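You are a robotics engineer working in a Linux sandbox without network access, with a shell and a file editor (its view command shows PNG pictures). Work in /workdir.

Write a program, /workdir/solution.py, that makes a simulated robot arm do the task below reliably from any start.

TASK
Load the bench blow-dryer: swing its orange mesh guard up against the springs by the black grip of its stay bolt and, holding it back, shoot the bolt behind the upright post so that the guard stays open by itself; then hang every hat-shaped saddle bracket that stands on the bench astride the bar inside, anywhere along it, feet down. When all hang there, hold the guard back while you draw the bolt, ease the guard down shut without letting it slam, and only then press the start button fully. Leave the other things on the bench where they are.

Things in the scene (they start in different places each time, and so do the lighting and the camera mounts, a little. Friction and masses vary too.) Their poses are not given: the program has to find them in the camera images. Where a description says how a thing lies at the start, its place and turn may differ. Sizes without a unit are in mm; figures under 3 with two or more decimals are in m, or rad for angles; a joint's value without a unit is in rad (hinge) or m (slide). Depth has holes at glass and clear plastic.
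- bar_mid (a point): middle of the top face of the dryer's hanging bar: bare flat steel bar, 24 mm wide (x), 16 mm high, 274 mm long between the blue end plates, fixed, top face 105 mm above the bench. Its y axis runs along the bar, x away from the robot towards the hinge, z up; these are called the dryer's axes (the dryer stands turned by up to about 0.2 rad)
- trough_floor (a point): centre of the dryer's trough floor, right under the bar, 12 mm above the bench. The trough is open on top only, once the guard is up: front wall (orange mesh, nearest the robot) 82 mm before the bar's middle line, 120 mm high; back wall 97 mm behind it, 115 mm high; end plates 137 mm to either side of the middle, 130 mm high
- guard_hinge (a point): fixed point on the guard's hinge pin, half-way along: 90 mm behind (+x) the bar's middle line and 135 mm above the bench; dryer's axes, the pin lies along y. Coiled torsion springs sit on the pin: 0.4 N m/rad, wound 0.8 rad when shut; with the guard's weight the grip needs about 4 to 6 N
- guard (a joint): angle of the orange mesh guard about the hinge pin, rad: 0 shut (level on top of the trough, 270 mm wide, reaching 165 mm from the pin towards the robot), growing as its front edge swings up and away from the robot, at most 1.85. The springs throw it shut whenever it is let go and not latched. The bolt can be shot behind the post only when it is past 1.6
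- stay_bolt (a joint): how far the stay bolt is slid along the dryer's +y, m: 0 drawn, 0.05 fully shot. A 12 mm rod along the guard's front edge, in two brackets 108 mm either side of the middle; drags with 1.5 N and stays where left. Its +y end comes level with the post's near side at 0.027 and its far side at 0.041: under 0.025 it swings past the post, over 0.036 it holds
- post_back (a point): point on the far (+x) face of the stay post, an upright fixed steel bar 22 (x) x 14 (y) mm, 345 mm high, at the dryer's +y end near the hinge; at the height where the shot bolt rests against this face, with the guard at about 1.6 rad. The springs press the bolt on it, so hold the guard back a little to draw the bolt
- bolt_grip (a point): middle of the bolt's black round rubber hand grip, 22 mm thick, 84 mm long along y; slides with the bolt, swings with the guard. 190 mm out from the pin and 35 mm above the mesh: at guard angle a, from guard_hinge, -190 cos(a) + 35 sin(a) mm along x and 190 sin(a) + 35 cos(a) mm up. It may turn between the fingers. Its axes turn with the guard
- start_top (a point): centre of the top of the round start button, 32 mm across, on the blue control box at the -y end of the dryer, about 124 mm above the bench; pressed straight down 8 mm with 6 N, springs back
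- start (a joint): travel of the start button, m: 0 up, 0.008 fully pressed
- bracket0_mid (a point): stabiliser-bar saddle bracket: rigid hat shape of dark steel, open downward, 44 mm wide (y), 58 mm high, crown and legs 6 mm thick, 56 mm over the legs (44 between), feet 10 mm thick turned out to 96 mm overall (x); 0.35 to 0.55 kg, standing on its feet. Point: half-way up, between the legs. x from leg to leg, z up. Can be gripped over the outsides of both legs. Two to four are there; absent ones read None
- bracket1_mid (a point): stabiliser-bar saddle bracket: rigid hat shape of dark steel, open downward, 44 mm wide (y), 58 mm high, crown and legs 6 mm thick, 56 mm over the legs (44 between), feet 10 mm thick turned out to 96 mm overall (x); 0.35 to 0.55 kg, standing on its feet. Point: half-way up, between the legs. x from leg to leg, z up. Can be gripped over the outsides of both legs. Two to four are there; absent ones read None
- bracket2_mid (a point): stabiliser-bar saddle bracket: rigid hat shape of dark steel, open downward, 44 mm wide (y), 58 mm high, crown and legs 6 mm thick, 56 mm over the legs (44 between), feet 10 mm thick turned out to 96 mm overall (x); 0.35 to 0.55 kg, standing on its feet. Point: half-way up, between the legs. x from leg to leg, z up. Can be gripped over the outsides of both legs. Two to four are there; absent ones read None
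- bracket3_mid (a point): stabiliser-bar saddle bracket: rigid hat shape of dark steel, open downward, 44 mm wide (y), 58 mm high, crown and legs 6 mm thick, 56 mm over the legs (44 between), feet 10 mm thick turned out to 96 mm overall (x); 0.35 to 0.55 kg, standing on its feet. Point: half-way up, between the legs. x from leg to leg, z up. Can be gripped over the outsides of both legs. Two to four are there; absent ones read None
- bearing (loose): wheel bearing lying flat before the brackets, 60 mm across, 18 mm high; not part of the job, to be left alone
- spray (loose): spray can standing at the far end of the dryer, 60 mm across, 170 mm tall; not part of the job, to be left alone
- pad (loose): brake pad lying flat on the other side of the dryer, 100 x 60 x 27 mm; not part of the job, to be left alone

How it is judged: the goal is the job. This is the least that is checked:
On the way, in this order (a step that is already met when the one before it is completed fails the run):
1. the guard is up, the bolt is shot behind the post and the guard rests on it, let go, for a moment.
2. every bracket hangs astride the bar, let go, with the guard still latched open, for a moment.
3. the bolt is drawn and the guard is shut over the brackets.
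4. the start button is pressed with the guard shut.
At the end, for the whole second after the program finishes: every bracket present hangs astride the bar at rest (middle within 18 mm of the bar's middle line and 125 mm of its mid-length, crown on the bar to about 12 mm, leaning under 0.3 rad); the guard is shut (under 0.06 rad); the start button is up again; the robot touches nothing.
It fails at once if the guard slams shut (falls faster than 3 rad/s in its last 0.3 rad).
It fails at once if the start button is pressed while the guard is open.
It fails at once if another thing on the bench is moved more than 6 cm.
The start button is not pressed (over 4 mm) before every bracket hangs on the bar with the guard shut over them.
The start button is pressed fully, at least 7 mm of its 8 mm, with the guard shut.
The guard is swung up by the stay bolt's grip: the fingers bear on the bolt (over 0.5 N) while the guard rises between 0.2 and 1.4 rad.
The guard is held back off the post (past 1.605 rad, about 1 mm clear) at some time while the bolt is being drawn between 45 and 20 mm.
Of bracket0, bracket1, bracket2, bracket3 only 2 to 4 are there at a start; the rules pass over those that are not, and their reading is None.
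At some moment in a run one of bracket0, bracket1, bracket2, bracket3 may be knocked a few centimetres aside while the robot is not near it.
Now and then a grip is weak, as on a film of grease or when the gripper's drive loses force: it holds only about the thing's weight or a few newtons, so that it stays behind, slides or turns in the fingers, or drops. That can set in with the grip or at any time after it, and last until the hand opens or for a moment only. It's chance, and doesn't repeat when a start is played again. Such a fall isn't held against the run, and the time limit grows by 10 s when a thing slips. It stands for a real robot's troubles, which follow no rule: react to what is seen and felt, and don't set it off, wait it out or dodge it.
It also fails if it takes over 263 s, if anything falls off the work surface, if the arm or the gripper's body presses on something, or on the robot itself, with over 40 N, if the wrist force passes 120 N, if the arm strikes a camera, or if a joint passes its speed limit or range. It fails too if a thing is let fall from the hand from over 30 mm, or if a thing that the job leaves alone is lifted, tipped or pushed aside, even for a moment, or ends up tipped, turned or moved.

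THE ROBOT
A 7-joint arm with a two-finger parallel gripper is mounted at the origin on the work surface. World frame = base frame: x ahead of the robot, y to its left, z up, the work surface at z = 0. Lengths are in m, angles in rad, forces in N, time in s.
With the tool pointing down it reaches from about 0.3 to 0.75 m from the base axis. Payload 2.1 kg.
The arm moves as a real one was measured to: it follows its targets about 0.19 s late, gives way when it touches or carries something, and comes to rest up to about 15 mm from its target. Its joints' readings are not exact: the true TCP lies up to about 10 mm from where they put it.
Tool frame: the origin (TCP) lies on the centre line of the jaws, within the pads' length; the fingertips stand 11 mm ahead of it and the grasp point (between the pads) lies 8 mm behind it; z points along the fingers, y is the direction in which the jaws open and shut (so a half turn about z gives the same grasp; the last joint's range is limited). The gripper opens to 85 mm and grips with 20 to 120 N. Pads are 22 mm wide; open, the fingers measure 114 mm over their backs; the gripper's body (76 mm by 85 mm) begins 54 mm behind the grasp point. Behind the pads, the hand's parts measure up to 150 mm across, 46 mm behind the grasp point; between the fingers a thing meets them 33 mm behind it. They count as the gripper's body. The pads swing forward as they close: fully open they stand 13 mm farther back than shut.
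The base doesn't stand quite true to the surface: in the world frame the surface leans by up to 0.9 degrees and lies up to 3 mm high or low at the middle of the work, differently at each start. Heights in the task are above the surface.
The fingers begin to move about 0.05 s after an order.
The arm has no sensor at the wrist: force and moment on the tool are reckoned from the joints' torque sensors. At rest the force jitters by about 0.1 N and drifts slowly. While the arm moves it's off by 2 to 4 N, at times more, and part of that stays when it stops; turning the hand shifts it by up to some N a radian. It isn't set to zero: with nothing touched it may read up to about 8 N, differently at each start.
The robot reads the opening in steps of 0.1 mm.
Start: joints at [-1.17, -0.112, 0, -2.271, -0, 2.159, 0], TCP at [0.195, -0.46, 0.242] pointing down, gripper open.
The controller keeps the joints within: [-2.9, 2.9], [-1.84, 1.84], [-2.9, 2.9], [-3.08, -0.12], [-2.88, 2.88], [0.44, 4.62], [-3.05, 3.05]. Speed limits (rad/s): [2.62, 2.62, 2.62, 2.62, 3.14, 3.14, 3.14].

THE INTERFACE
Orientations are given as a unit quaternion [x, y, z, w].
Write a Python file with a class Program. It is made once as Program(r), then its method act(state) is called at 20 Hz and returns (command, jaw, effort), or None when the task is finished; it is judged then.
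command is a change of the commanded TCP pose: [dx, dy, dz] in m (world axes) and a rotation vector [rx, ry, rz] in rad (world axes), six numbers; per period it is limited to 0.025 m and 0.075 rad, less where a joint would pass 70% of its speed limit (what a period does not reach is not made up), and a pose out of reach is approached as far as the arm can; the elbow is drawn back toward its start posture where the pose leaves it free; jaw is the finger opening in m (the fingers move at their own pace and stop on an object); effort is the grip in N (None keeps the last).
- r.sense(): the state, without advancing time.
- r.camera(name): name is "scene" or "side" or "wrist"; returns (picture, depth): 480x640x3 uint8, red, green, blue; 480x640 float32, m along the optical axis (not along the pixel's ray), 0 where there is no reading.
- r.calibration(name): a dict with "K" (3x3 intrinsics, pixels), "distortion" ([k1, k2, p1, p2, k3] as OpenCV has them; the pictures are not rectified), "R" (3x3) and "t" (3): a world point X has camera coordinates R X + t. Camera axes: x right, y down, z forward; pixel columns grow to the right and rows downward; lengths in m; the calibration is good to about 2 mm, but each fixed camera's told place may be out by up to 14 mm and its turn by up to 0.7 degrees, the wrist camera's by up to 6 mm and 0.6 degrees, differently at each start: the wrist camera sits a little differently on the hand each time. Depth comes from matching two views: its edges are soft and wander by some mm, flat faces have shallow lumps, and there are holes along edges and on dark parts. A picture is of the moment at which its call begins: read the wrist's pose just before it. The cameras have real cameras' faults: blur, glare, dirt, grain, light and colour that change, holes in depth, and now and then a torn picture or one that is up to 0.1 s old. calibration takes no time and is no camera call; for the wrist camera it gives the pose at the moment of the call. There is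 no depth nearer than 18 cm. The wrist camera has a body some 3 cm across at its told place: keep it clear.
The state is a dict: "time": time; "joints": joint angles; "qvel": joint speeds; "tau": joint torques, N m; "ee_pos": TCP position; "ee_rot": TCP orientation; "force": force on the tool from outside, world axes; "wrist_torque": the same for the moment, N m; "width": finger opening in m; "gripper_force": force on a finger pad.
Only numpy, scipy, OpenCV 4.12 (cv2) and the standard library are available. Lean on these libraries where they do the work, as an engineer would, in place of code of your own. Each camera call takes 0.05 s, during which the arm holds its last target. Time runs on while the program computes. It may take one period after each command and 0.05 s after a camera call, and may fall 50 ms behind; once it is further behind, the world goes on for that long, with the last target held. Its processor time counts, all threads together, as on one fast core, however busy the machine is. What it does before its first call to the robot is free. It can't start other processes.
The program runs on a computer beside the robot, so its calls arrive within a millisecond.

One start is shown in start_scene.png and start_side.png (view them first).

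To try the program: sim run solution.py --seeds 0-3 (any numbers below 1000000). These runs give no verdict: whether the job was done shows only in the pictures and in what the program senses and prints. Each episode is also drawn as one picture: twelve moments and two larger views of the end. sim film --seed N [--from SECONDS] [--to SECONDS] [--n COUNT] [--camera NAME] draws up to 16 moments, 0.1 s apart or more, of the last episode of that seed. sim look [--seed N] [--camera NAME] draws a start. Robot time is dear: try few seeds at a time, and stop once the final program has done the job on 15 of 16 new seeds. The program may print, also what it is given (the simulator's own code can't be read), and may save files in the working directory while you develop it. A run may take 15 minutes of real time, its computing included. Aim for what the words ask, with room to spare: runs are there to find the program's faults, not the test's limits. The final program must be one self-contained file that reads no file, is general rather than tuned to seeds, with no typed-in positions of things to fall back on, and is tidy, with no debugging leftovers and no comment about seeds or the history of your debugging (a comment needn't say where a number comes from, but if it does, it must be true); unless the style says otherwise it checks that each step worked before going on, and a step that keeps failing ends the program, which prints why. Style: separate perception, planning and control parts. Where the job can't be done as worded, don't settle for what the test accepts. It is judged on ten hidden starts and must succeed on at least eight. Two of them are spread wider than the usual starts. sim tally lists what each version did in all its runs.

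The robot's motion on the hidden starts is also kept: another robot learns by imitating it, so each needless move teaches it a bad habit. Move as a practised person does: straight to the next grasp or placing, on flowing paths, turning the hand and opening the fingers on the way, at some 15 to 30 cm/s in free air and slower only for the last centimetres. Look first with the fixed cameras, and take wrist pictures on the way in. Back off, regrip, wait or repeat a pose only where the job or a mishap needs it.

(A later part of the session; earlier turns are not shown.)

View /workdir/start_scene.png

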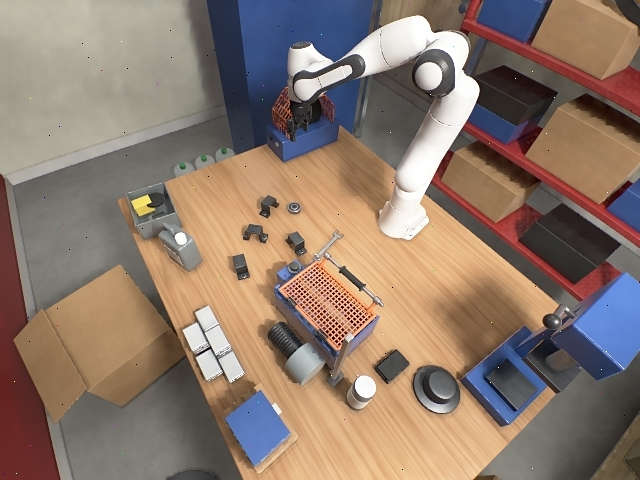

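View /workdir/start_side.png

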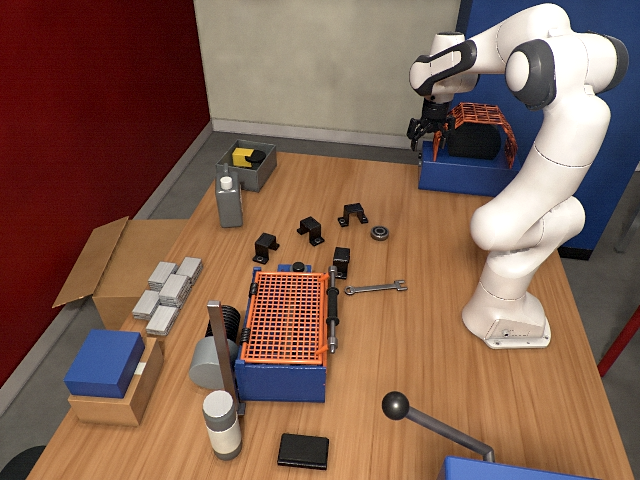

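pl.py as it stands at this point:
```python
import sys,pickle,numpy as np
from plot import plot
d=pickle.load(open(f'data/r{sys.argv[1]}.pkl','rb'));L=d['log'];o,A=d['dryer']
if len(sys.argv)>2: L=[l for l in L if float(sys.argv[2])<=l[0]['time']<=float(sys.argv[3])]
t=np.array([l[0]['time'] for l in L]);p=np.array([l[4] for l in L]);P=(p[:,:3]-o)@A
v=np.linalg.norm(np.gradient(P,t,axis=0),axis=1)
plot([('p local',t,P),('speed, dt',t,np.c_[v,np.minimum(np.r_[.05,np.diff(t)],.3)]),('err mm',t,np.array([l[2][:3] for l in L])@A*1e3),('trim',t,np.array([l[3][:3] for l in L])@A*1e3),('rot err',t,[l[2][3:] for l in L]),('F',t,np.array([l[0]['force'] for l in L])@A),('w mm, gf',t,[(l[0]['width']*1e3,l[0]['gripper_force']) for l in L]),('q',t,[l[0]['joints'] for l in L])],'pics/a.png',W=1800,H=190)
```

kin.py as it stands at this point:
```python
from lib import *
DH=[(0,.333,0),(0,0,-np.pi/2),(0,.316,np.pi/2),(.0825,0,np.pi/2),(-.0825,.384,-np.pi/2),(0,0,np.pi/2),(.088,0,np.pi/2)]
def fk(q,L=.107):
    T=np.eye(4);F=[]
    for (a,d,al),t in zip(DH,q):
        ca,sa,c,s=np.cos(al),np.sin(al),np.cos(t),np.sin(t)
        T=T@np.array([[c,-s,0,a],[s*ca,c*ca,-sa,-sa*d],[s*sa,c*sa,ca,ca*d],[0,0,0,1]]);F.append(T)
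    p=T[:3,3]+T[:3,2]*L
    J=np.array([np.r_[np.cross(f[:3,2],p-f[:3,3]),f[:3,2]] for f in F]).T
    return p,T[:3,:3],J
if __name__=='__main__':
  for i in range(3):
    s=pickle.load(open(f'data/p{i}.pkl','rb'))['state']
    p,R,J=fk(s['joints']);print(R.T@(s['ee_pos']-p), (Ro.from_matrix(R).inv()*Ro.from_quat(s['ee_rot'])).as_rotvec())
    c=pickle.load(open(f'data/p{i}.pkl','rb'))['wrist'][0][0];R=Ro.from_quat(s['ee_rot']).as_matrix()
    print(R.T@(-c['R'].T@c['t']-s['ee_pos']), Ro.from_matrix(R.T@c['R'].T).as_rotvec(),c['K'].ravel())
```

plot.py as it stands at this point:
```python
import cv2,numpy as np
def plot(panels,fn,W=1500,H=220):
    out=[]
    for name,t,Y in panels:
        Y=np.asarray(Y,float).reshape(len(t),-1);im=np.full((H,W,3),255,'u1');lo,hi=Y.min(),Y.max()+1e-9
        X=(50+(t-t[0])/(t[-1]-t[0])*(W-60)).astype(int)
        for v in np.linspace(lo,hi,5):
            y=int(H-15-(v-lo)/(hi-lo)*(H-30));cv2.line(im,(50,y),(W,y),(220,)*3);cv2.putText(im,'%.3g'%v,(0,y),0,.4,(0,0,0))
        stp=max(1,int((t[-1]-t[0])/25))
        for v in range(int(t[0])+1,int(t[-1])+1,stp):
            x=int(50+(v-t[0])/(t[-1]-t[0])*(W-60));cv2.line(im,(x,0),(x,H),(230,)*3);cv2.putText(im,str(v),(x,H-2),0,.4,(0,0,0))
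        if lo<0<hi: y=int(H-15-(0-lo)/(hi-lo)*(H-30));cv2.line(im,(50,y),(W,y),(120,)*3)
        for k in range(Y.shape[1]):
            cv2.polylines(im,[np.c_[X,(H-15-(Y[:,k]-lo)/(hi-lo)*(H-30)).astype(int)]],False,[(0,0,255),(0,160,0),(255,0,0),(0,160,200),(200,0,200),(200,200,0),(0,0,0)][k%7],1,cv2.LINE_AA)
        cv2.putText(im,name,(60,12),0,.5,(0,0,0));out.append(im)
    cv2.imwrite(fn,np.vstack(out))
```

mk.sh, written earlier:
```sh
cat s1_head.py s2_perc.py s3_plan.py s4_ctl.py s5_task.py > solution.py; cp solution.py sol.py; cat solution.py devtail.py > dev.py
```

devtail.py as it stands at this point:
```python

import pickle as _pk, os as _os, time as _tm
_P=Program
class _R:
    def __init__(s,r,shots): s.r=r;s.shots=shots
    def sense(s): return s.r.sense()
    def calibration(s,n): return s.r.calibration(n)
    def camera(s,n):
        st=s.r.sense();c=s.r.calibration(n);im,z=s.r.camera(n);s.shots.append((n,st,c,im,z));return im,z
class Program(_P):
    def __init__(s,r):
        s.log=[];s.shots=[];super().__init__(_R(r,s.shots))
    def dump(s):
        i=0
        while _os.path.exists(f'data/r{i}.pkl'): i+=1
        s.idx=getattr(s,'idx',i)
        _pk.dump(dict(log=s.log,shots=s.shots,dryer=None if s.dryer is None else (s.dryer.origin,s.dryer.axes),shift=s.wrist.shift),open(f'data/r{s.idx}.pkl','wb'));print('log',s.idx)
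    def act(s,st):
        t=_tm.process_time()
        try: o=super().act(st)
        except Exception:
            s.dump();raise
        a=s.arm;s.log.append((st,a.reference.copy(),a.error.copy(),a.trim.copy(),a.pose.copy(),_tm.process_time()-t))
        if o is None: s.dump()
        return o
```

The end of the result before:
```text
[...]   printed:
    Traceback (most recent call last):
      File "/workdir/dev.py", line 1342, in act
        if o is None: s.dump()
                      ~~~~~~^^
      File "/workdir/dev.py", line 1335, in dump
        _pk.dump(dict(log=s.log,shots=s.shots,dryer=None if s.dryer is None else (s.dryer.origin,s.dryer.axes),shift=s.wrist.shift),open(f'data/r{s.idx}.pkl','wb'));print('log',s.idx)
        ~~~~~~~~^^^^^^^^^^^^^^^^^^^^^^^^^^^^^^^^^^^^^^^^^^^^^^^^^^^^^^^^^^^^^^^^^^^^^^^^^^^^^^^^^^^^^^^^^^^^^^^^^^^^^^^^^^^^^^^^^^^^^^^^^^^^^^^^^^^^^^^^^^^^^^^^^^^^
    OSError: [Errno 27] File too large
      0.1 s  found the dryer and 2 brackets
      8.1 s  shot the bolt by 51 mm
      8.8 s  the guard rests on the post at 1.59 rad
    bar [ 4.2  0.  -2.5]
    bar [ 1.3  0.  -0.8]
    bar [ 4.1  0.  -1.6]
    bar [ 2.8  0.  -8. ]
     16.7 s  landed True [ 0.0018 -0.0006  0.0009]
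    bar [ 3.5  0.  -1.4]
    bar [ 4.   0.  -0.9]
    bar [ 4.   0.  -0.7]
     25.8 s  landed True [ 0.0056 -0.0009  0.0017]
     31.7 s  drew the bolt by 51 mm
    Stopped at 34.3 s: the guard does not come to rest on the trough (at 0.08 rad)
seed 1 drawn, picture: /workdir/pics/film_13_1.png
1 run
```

```bash
cd /workdir; wc -l s?_*.py; ls -la data/r0.pkl; rm data/r0.pkl; python3 - <<'E'
s=open('devtail.py').read()
s=s.replace("shots=s.shots,dryer","shots=[(n,st,c,cv2.imencode('.jpg',im)[1],cv2.imencode('.png',np.uint16(np.clip(z,0,6)*1e4))[1]) for n,st,c,im,z in s.shots],dryer")
open('devtail.py','w').write(s)
E
sh mk.sh
```

View /workdir/pics/film_13_1.png

```text
  157 s1_head.py
  371 s2_perc.py
  271 s3_plan.py
  120 s4_ctl.py
  399 s5_task.py
 1318 total
-rw-r--r-- 1 agent agent 67108864 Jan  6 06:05 data/r0.pkl
```

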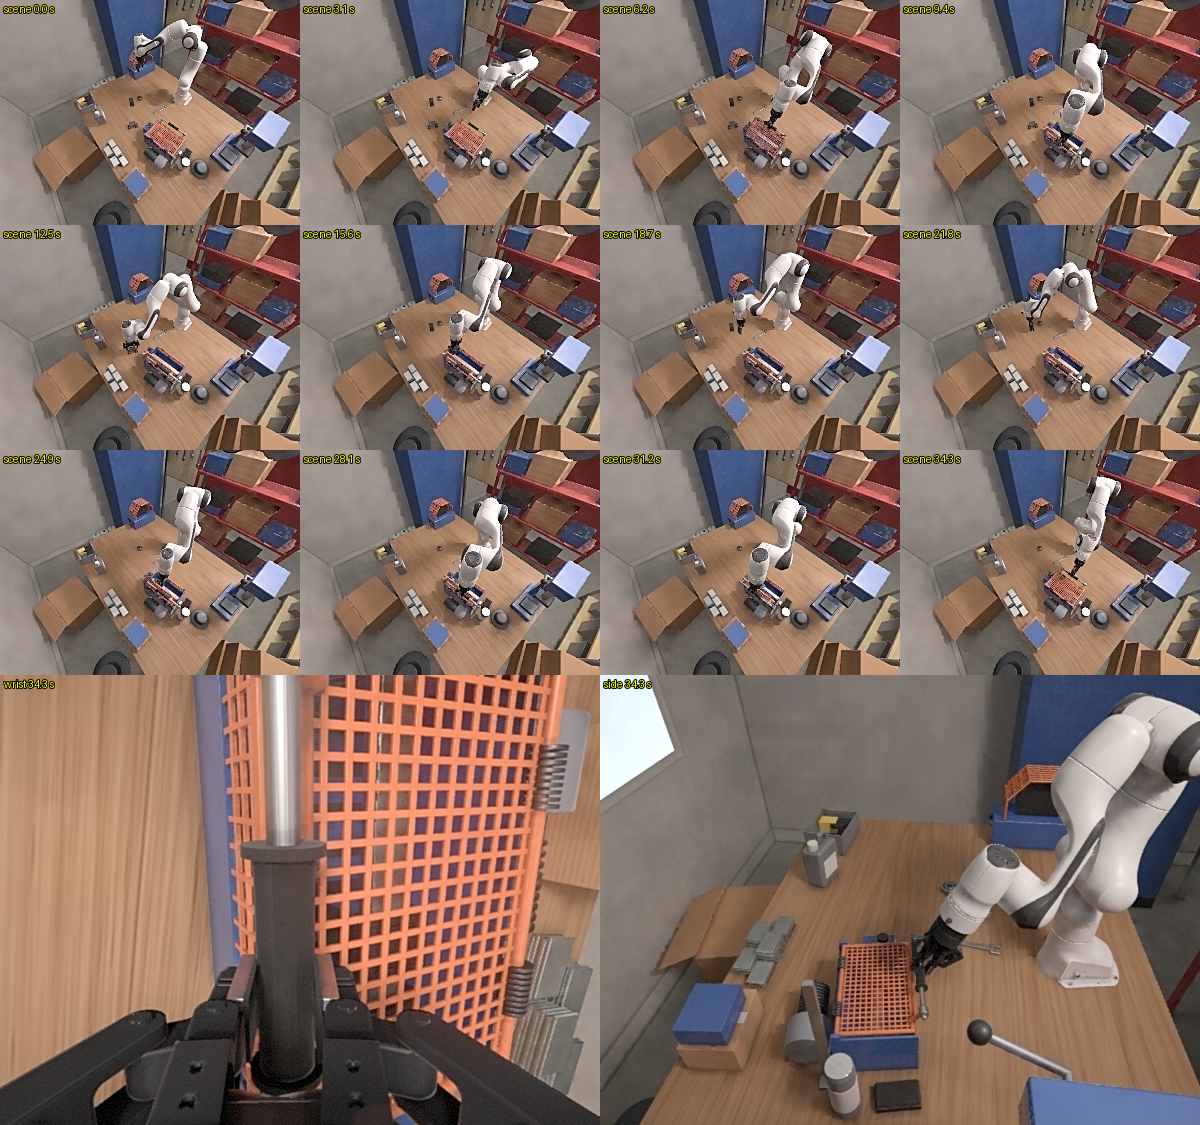

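```bash
cd /workdir; sim run dev.py --seeds 1 | tail -8; python3 pl.py 0; sim film --seed 1 --from 31.5 --to 34.2 --n 8 --camera wrist
```

View /workdir/pics/a.png

```text
    bar [ 4.3  0.  -2.1]
    bar [ 4.2  0.  -1.8]
    bar [ 3.2  0.  -8.2]
     16.8 s  landed True [-0.0089 -0.0001  0.0579]
    Stopped at 21.9 s: dropped
    log 0
seed 1 drawn, picture: /workdir/pics/film_14_1.png
1 run
picture: /workdir/pics/part_0_1.png
```

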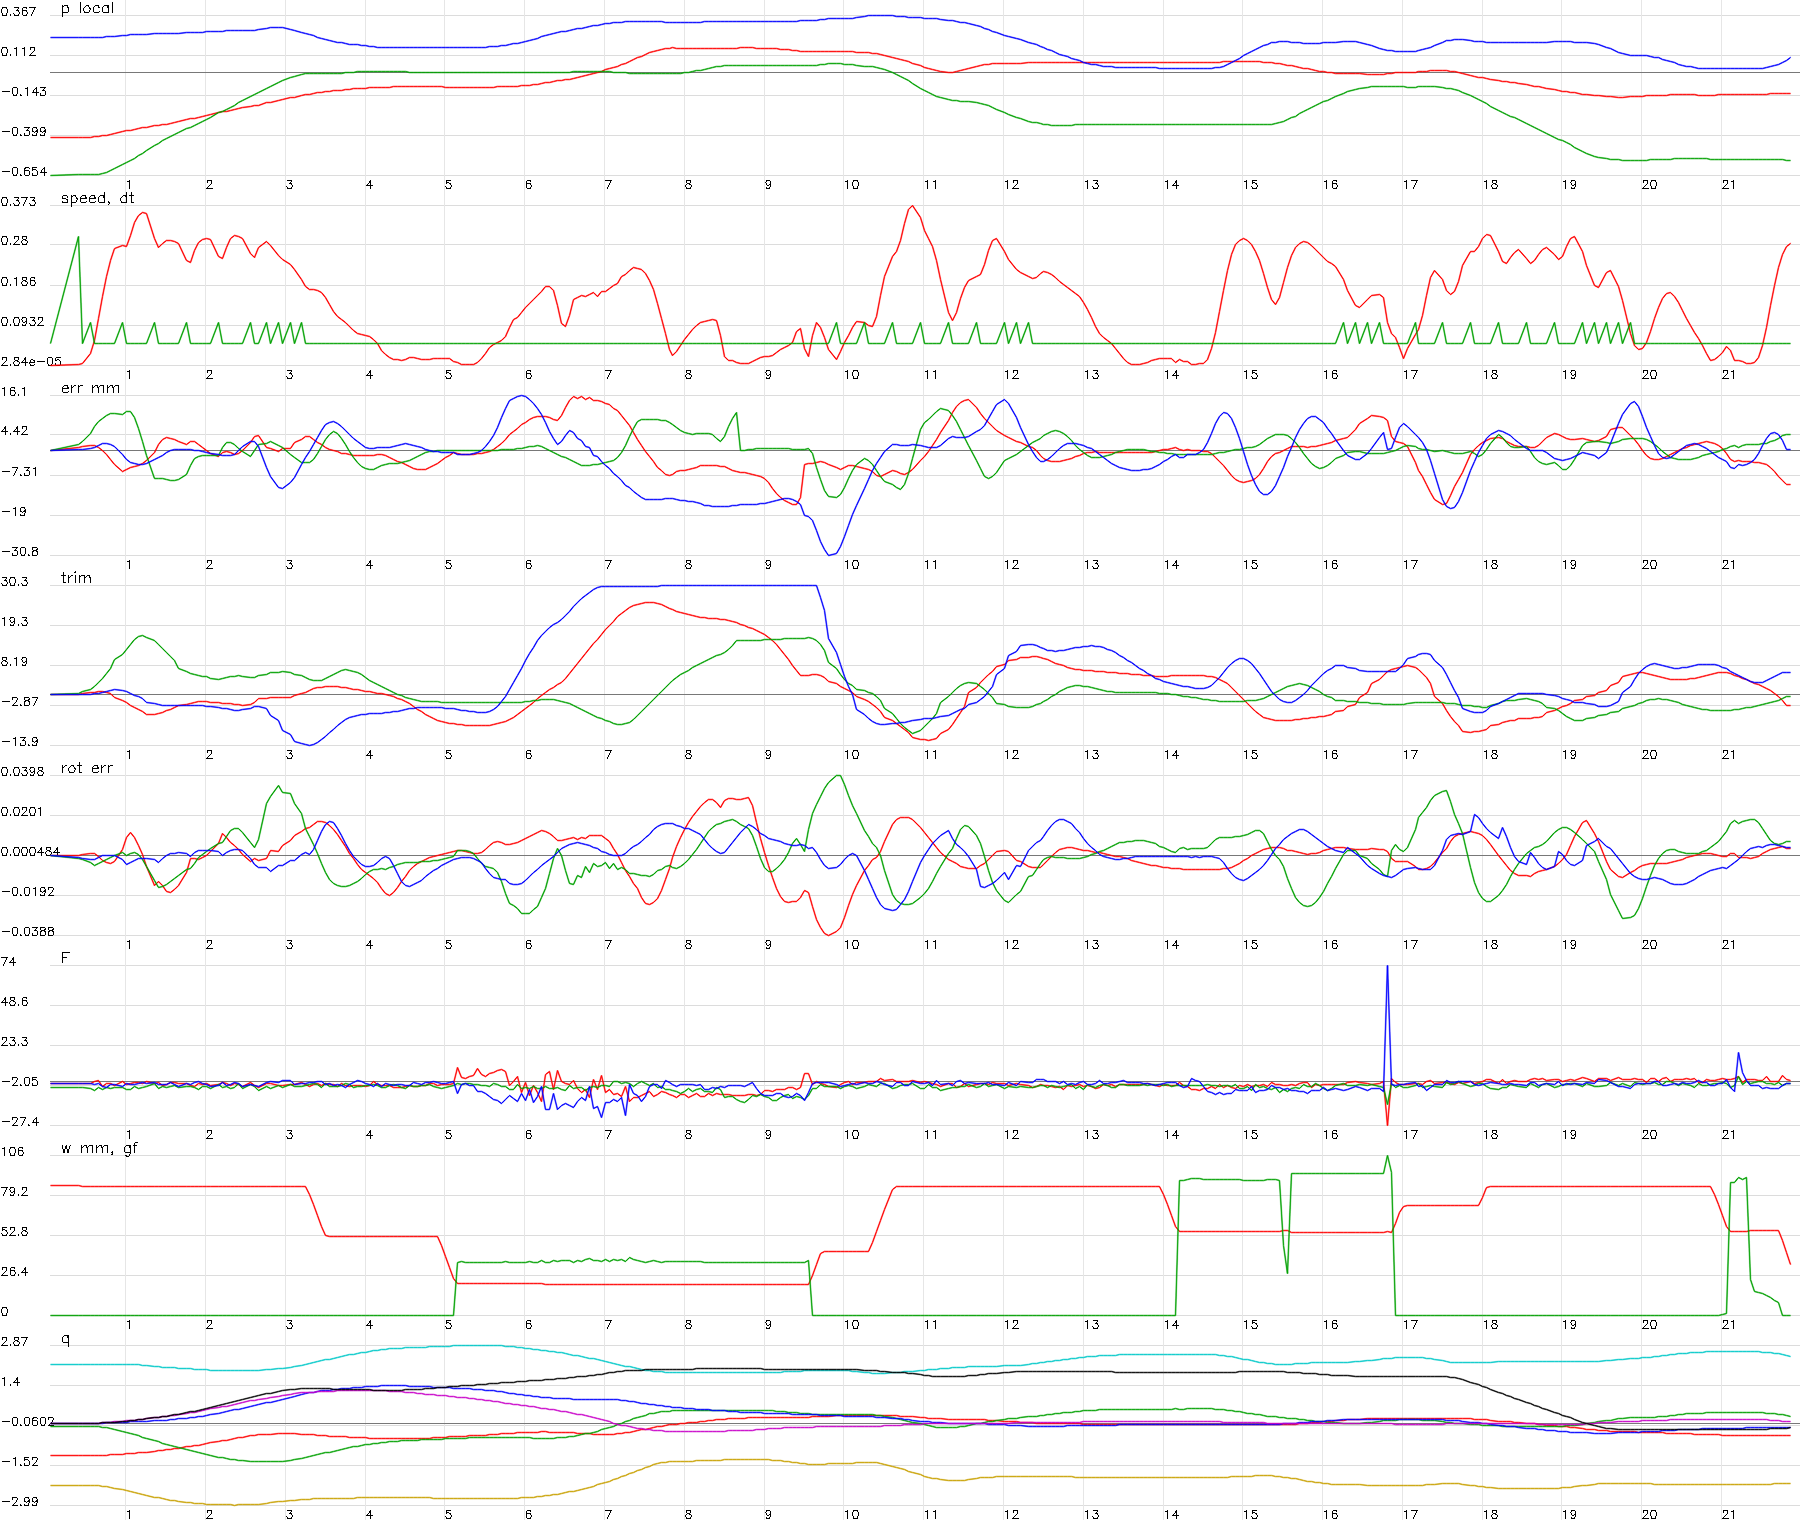

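```bash
cd /workdir; cat > ident.py <<'E'
from kin import *
from scipy.optimize import least_squares
np.set_printoptions(precision=3,suppress=True,linewidth=160)
D=[]
for f in range(4):
  log,_=pickle.load(open(f'data/q{f}.pkl','rb'))
  t=np.array([l[0]['time'] for l in log]);qd=np.array([l[0]['qvel'] for l in log]);qdd=np.gradient(qd,t,axis=0)
  for i in range(4,len(log)-1):
    st=log[i][0]
    if abs(t[i]-t[i-4]-.2)>.01 or np.abs(qd[i]).max()<.08 or (f==0 and 8<t[i]<12): continue
    e=[np.r_[log[i-k][1]-st['ee_pos'],(Ro.from_quat(log[i-k][2])*Ro.from_quat(st['ee_rot']).inv()).as_rotvec()] for k in(1,2,3,4)]
    D.append((fk(st['joints'],.2694)[2],fk(st['joints'],.107)[2],qd[i],qdd[i],e))
J,Jf,qd,qdd,E=[np.array(x) for x in zip(*D)];W=np.array([1,1,1,.3,.3,.3]);T=lambda A:A.transpose(0,2,1)
print(len(J))
def fit(kx,kr,kq,dl,show=False):
    K=T(Jf)@np.diag([kx]*3+[kr]*3)@Jf+np.diag(kq);C=J@np.linalg.inv(K)
    e=np.stack([np.interp(dl,range(4),r) for r in np.eye(4)])@E
    G=[C*qd[:,None],C*np.tanh(qd/.02)[:,None],C*qdd[:,None]]+[C@T(Jf[:,s])@Jf[:,s]@v[...,None] for s in(slice(0,3),slice(3,6)) for v in(qd,qdd)]
    A=(np.concatenate(G,2)*W[:,None]).reshape(-1,25);b=(e*W).ravel();k=np.linalg.lstsq(A,b,rcond=None)[0]
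    if show:print(' D',k[:7],'\n f',k[7:14],'\n M',k[14:21],'\n',k[21:],(A@k-b).reshape(-1,6).std(0)*1e3)
    return A@k-b
kq=np.array([40,30,50,25,35,25,10.])
for kx in(0,200,400,750):
  for dl in(0,.5,1,1.5,2,3):print(kx,dl,round(fit(kx,15*(kx>0),kq,dl).std()*1e3,2),end=' | ')
  print()
r=least_squares(lambda a:fit(400*np.exp(a[0]),15*np.exp(a[1]),kq*np.exp(np.r_[0,a[3:]]),a[2]),np.r_[0,0,1,np.zeros(6)]);a=r.x
print(400*np.exp(a[0]),15*np.exp(a[1]),kq*np.exp(np.r_[0,a[3:]]),a[2]);fit(400*np.exp(a[0]),15*np.exp(a[1]),kq*np.exp(np.r_[0,a[3:]]),a[2],True)
fit(400,15,kq,1,True)
E
python3 ident.py
```

```text
755
0 0 3.06 | 0 0.5 2.9 | 0 1 2.77 | 0 1.5 2.69 | 0 2 2.64 | 0 3 2.63 | 
200 0 2.84 | 200 0.5 2.67 | 200 1 2.54 | 200 1.5 2.46 | 200 2 2.4 | 200 3 2.41 | 
400 0 2.85 | 400 0.5 2.67 | 400 1 2.53 | 400 1.5 2.45 | 400 2 2.39 | 400 3 2.39 | 
750 0 2.94 | 750 0.5 2.77 | 750 1 2.63 | 750 1.5 2.55 | 750 2 2.5 | 750 3 2.49 | 
 ** On entry to DLASCL parameter number  4 had an illegal value
 ** On entry to DLASCL parameter number  4 had an illegal value
/workdir/ident.py:26: RuntimeWarning: overflow encountered in exp
  r=least_squares(lambda a:fit(400*np.exp(a[0]),15*np.exp(a[1]),kq*np.exp(np.r_[0,a[3:]]),a[2]),np.r_[0,0,1,np.zeros(6)]);a=r.x
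/workdir/ident.py:16: RuntimeWarning: invalid value encountered in matmul
  K=T(Jf)@np.diag([kx]*3+[kr]*3)@Jf+np.diag(kq);C=J@np.linalg.inv(K)
Traceback (most recent call last):
  File "/workdir/ident.py", line 26, in <module>
    r=least_squares(lambda a:fit(400*np.exp(a[0]),15*np.exp(a[1]),kq*np.exp(np.r_[0,a[3:]]),a[2]),np.r_[0,0,1,np.zeros(6)]);a=r.x
  File "/workdir/ident.py", line 26, in <lambda>
    r=least_squares(lambda a:fit(400*np.exp(a[0]),15*np.exp(a[1]),kq*np.exp(np.r_[0,a[3:]]),a[2]),np.r_[0,0,1,np.zeros(6)]);a=r.x
                             ~~~^^^^^^^^^^^^^^^^^^^^^^^^^^^^^^^^^^^^^^^^^^^^^^^^^^^^^^^^^^^^^^^^^
  File "/workdir/ident.py", line 19, in fit
    A=(np.concatenate(G,2)*W[:,None]).reshape(-1,25);b=(e*W).ravel();k=np.linalg.lstsq(A,b,rcond=None)[0]
                                                                       ~~~~~~~~~~~~~~~^^^^^^^^^^^^^^^^
numpy.linalg.LinAlgError: SVD did not converge in Linear Least Squares
```

```bash
cd /workdir; cat s1_head.py s3_plan.py > probe3.py; cat >> probe3.py <<'E'
import pickle,os
class Program:
    def __init__(s,r):
        st=r.sense();s.p=st['ee_pos'].copy();s.R=Rotation.from_quat(st['ee_rot']);s.log=[];s.g=s.run(hand_pose(s.p,s.R.as_matrix()))
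    def run(s,cur):
        rng=np.random.default_rng(1)
        for k in range(8):
            goal=np.r_[rng.uniform(.42,.66),(-.3 if k%2==0 else .1)+rng.uniform(-.06,.06),.39 if k%2 else .14,0,rng.uniform(-.3,0)*(k%2),rng.uniform(-1.4,1.4)*(k%2==0)]
            if k%2==0: goal[0]=min(goal[0],.6)
            a=cur.copy();a[2]=.46 if cur[1]>-.2 else .3;b=goal.copy();b[2]=.46 if goal[1]>-.2 else .3
            if k%2: a[2]=.42
            tr=Trajectory(*round_corners(cur,[(a,.22,.05),(b,FAST,.05),(moved(goal,.03*UP),STEADY,.01),(goal,SLOW,0)]));cur=goal
            for t in np.arange(0,tr.times[-1]+.6,.05): yield tr.at(t)
    def act(s,st):
        x=next(s.g,None)
        if x is None:
            i=0
            while os.path.exists(f'data/i{i}.pkl'): i+=1
            pickle.dump(s.log,open(f'data/i{i}.pkl','wb'));return None
        R=Rotation.from_matrix(hand_rotation(x));c=np.r_[x[:3]-s.p,(R*s.R.inv()).as_rotvec()];s.p,s.R=x[:3],R
        s.log.append((st,s.p.copy(),R.as_quat()));return c,.085,40
E
sim run probe3.py --seeds 1 | head -3
cat > ident.py <<'E'
from kin import *
from plot import plot
from scipy.optimize import least_squares
np.set_printoptions(precision=4,suppress=True,linewidth=160)
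def prep(log):
    t=np.array([l[0]['time'] for l in log]);q=np.array([l[0]['joints'] for l in log]);QD=[]
    for i,l in enumerate(log):
        x=q[min(i+4,len(q)-1)].copy()
        for _ in range(3):
            p,R,J=fk(x,.2694);x+=np.linalg.pinv(J)@np.r_[l[1]-p,(Ro.from_quat(l[2])*Ro.from_matrix(R).inv()).as_rotvec()]
        QD.append(x)
    return t,q,np.array(QD)
def sim(t,q,QD,P):
    d,tau,m,f,off=P;h=.01;T=np.arange(t[0],t[-1]+h,h)
    U=np.stack([np.interp(T-d[j],t,QD[:,j]) for j in range(7)],1);x=q[0].copy();v=np.zeros(7);X=[]
    for u in U:
        X.append(x);den=m+h*tau;w=(m*v+h*(u-x+off))/den;v=np.sign(w)*np.maximum(abs(w)-h*f/den,0);x=x+h*v
    X=np.array(X);return np.stack([np.interp(t,T,X[:,j]) for j in range(7)],1)
def fit(t,q,QD):
    P=np.array([[.1]*7,[.1]*7,[.006]*7,[.01]*7,[0]*7],float)
    for it in range(12):
        r=sim(t,q,QD,P)-q;G=[]
        for k,e in enumerate((.004,.004,.0005,.0005,.0005)):
            Q=P.copy();Q[k]+=e;G.append((sim(t,q,QD,Q)-q-r))
        G=np.array(G)
        for j in range(7):
            A=G[:,:,j].T;P[:,j]-=np.linalg.solve(A.T@A+1e-6*np.eye(5),A.T@r[:,j])*[.004,.004,.0005,.0005,.0005]*.7
        P[:4]=np.maximum(P[:4],1e-4)
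    print(P,'\n',r.std(0));return P,r
t,q,QD=prep(pickle.load(open('data/i0.pkl','rb')));P,r=fit(t,q,QD)
e=np.array([fk(a,.2694)[2]@b for a,b in zip(q,r)])
lag=np.stack([np.interp(t-.22,t,QD[:,j]) for j in range(7)],1)-q
plot([('q',t,q),('res',t,r),('task',t,e[:,:3]*1e3),('lag124',t,lag[:,[0,1,3]]),('lag 3567',t,lag[:,[2,4,5,6]])],'pics/a.png')
for f in(1,2): fit(*prep(pickle.load(open(f'data/q{f}.pkl','rb'))[0]))
E
python3 ident.py
```

View /workdir/pics/a.png

```text
seed 1: ran (33.65 s)
  peaks (forces smoothed over 0.04 s; joint_speed as a share of its limit): {'wrist_N': 1.69, 'joint_speed': 0.39}
seed 1 drawn, picture: /workdir/pics/film_15_1.png
[[ 0.1475  0.0334  0.0766  0.1522  0.0647  0.0705  0.0832]
 [ 0.0754  0.2852  0.1524  0.1759  0.1308  0.1502  0.151 ]
 [ 0.0051  0.03    0.0069  0.0001  0.0057  0.0116  0.0078]
 [ 0.0009  0.0001  0.0001  0.003   0.0185  0.024   0.0163]
 [ 0.002   0.0098 -0.0003  0.0104 -0.0032  0.0025  0.0034]] 
 [0.0032 0.0112 0.0032 0.0132 0.003  0.0088 0.0048]
[[ 0.0001  0.0871  0.1482  0.0814  0.1276  0.1415  0.095 ]
 [ 0.2256  0.2117  0.1098  0.2004  0.1211  0.0897  0.1363]
 [ 0.0241  0.0202  0.0003  0.0149  0.0001  0.0001  0.0048]
 [ 0.0006  0.0203  0.0001  0.0195  0.0116  0.0227  0.019 ]
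 [-0.      0.0118 -0.0025  0.003  -0.0073  0.0037  0.0021]] 
 [0.0066 0.0037 0.0084 0.0045 0.0036 0.0052 0.0038]
[[ 0.0244  0.0905  0.1549  0.0851  0.1373  0.1333  0.0847]
 [ 0.2042  0.2101  0.1047  0.1939  0.1062  0.0959  0.1463]
 [ 0.0181  0.0201  0.0001  0.0139  0.0001  0.0001  0.0065]
 [ 0.0005  0.0205  0.0001  0.0205  0.0134  0.0232  0.0201]
 [ 0.0014  0.0112 -0.0032  0.003  -0.0073  0.0039  0.0024]] 
 [0.0066 0.0035 0.0078 0.0043 0.0037 0.0047 0.0035]
```

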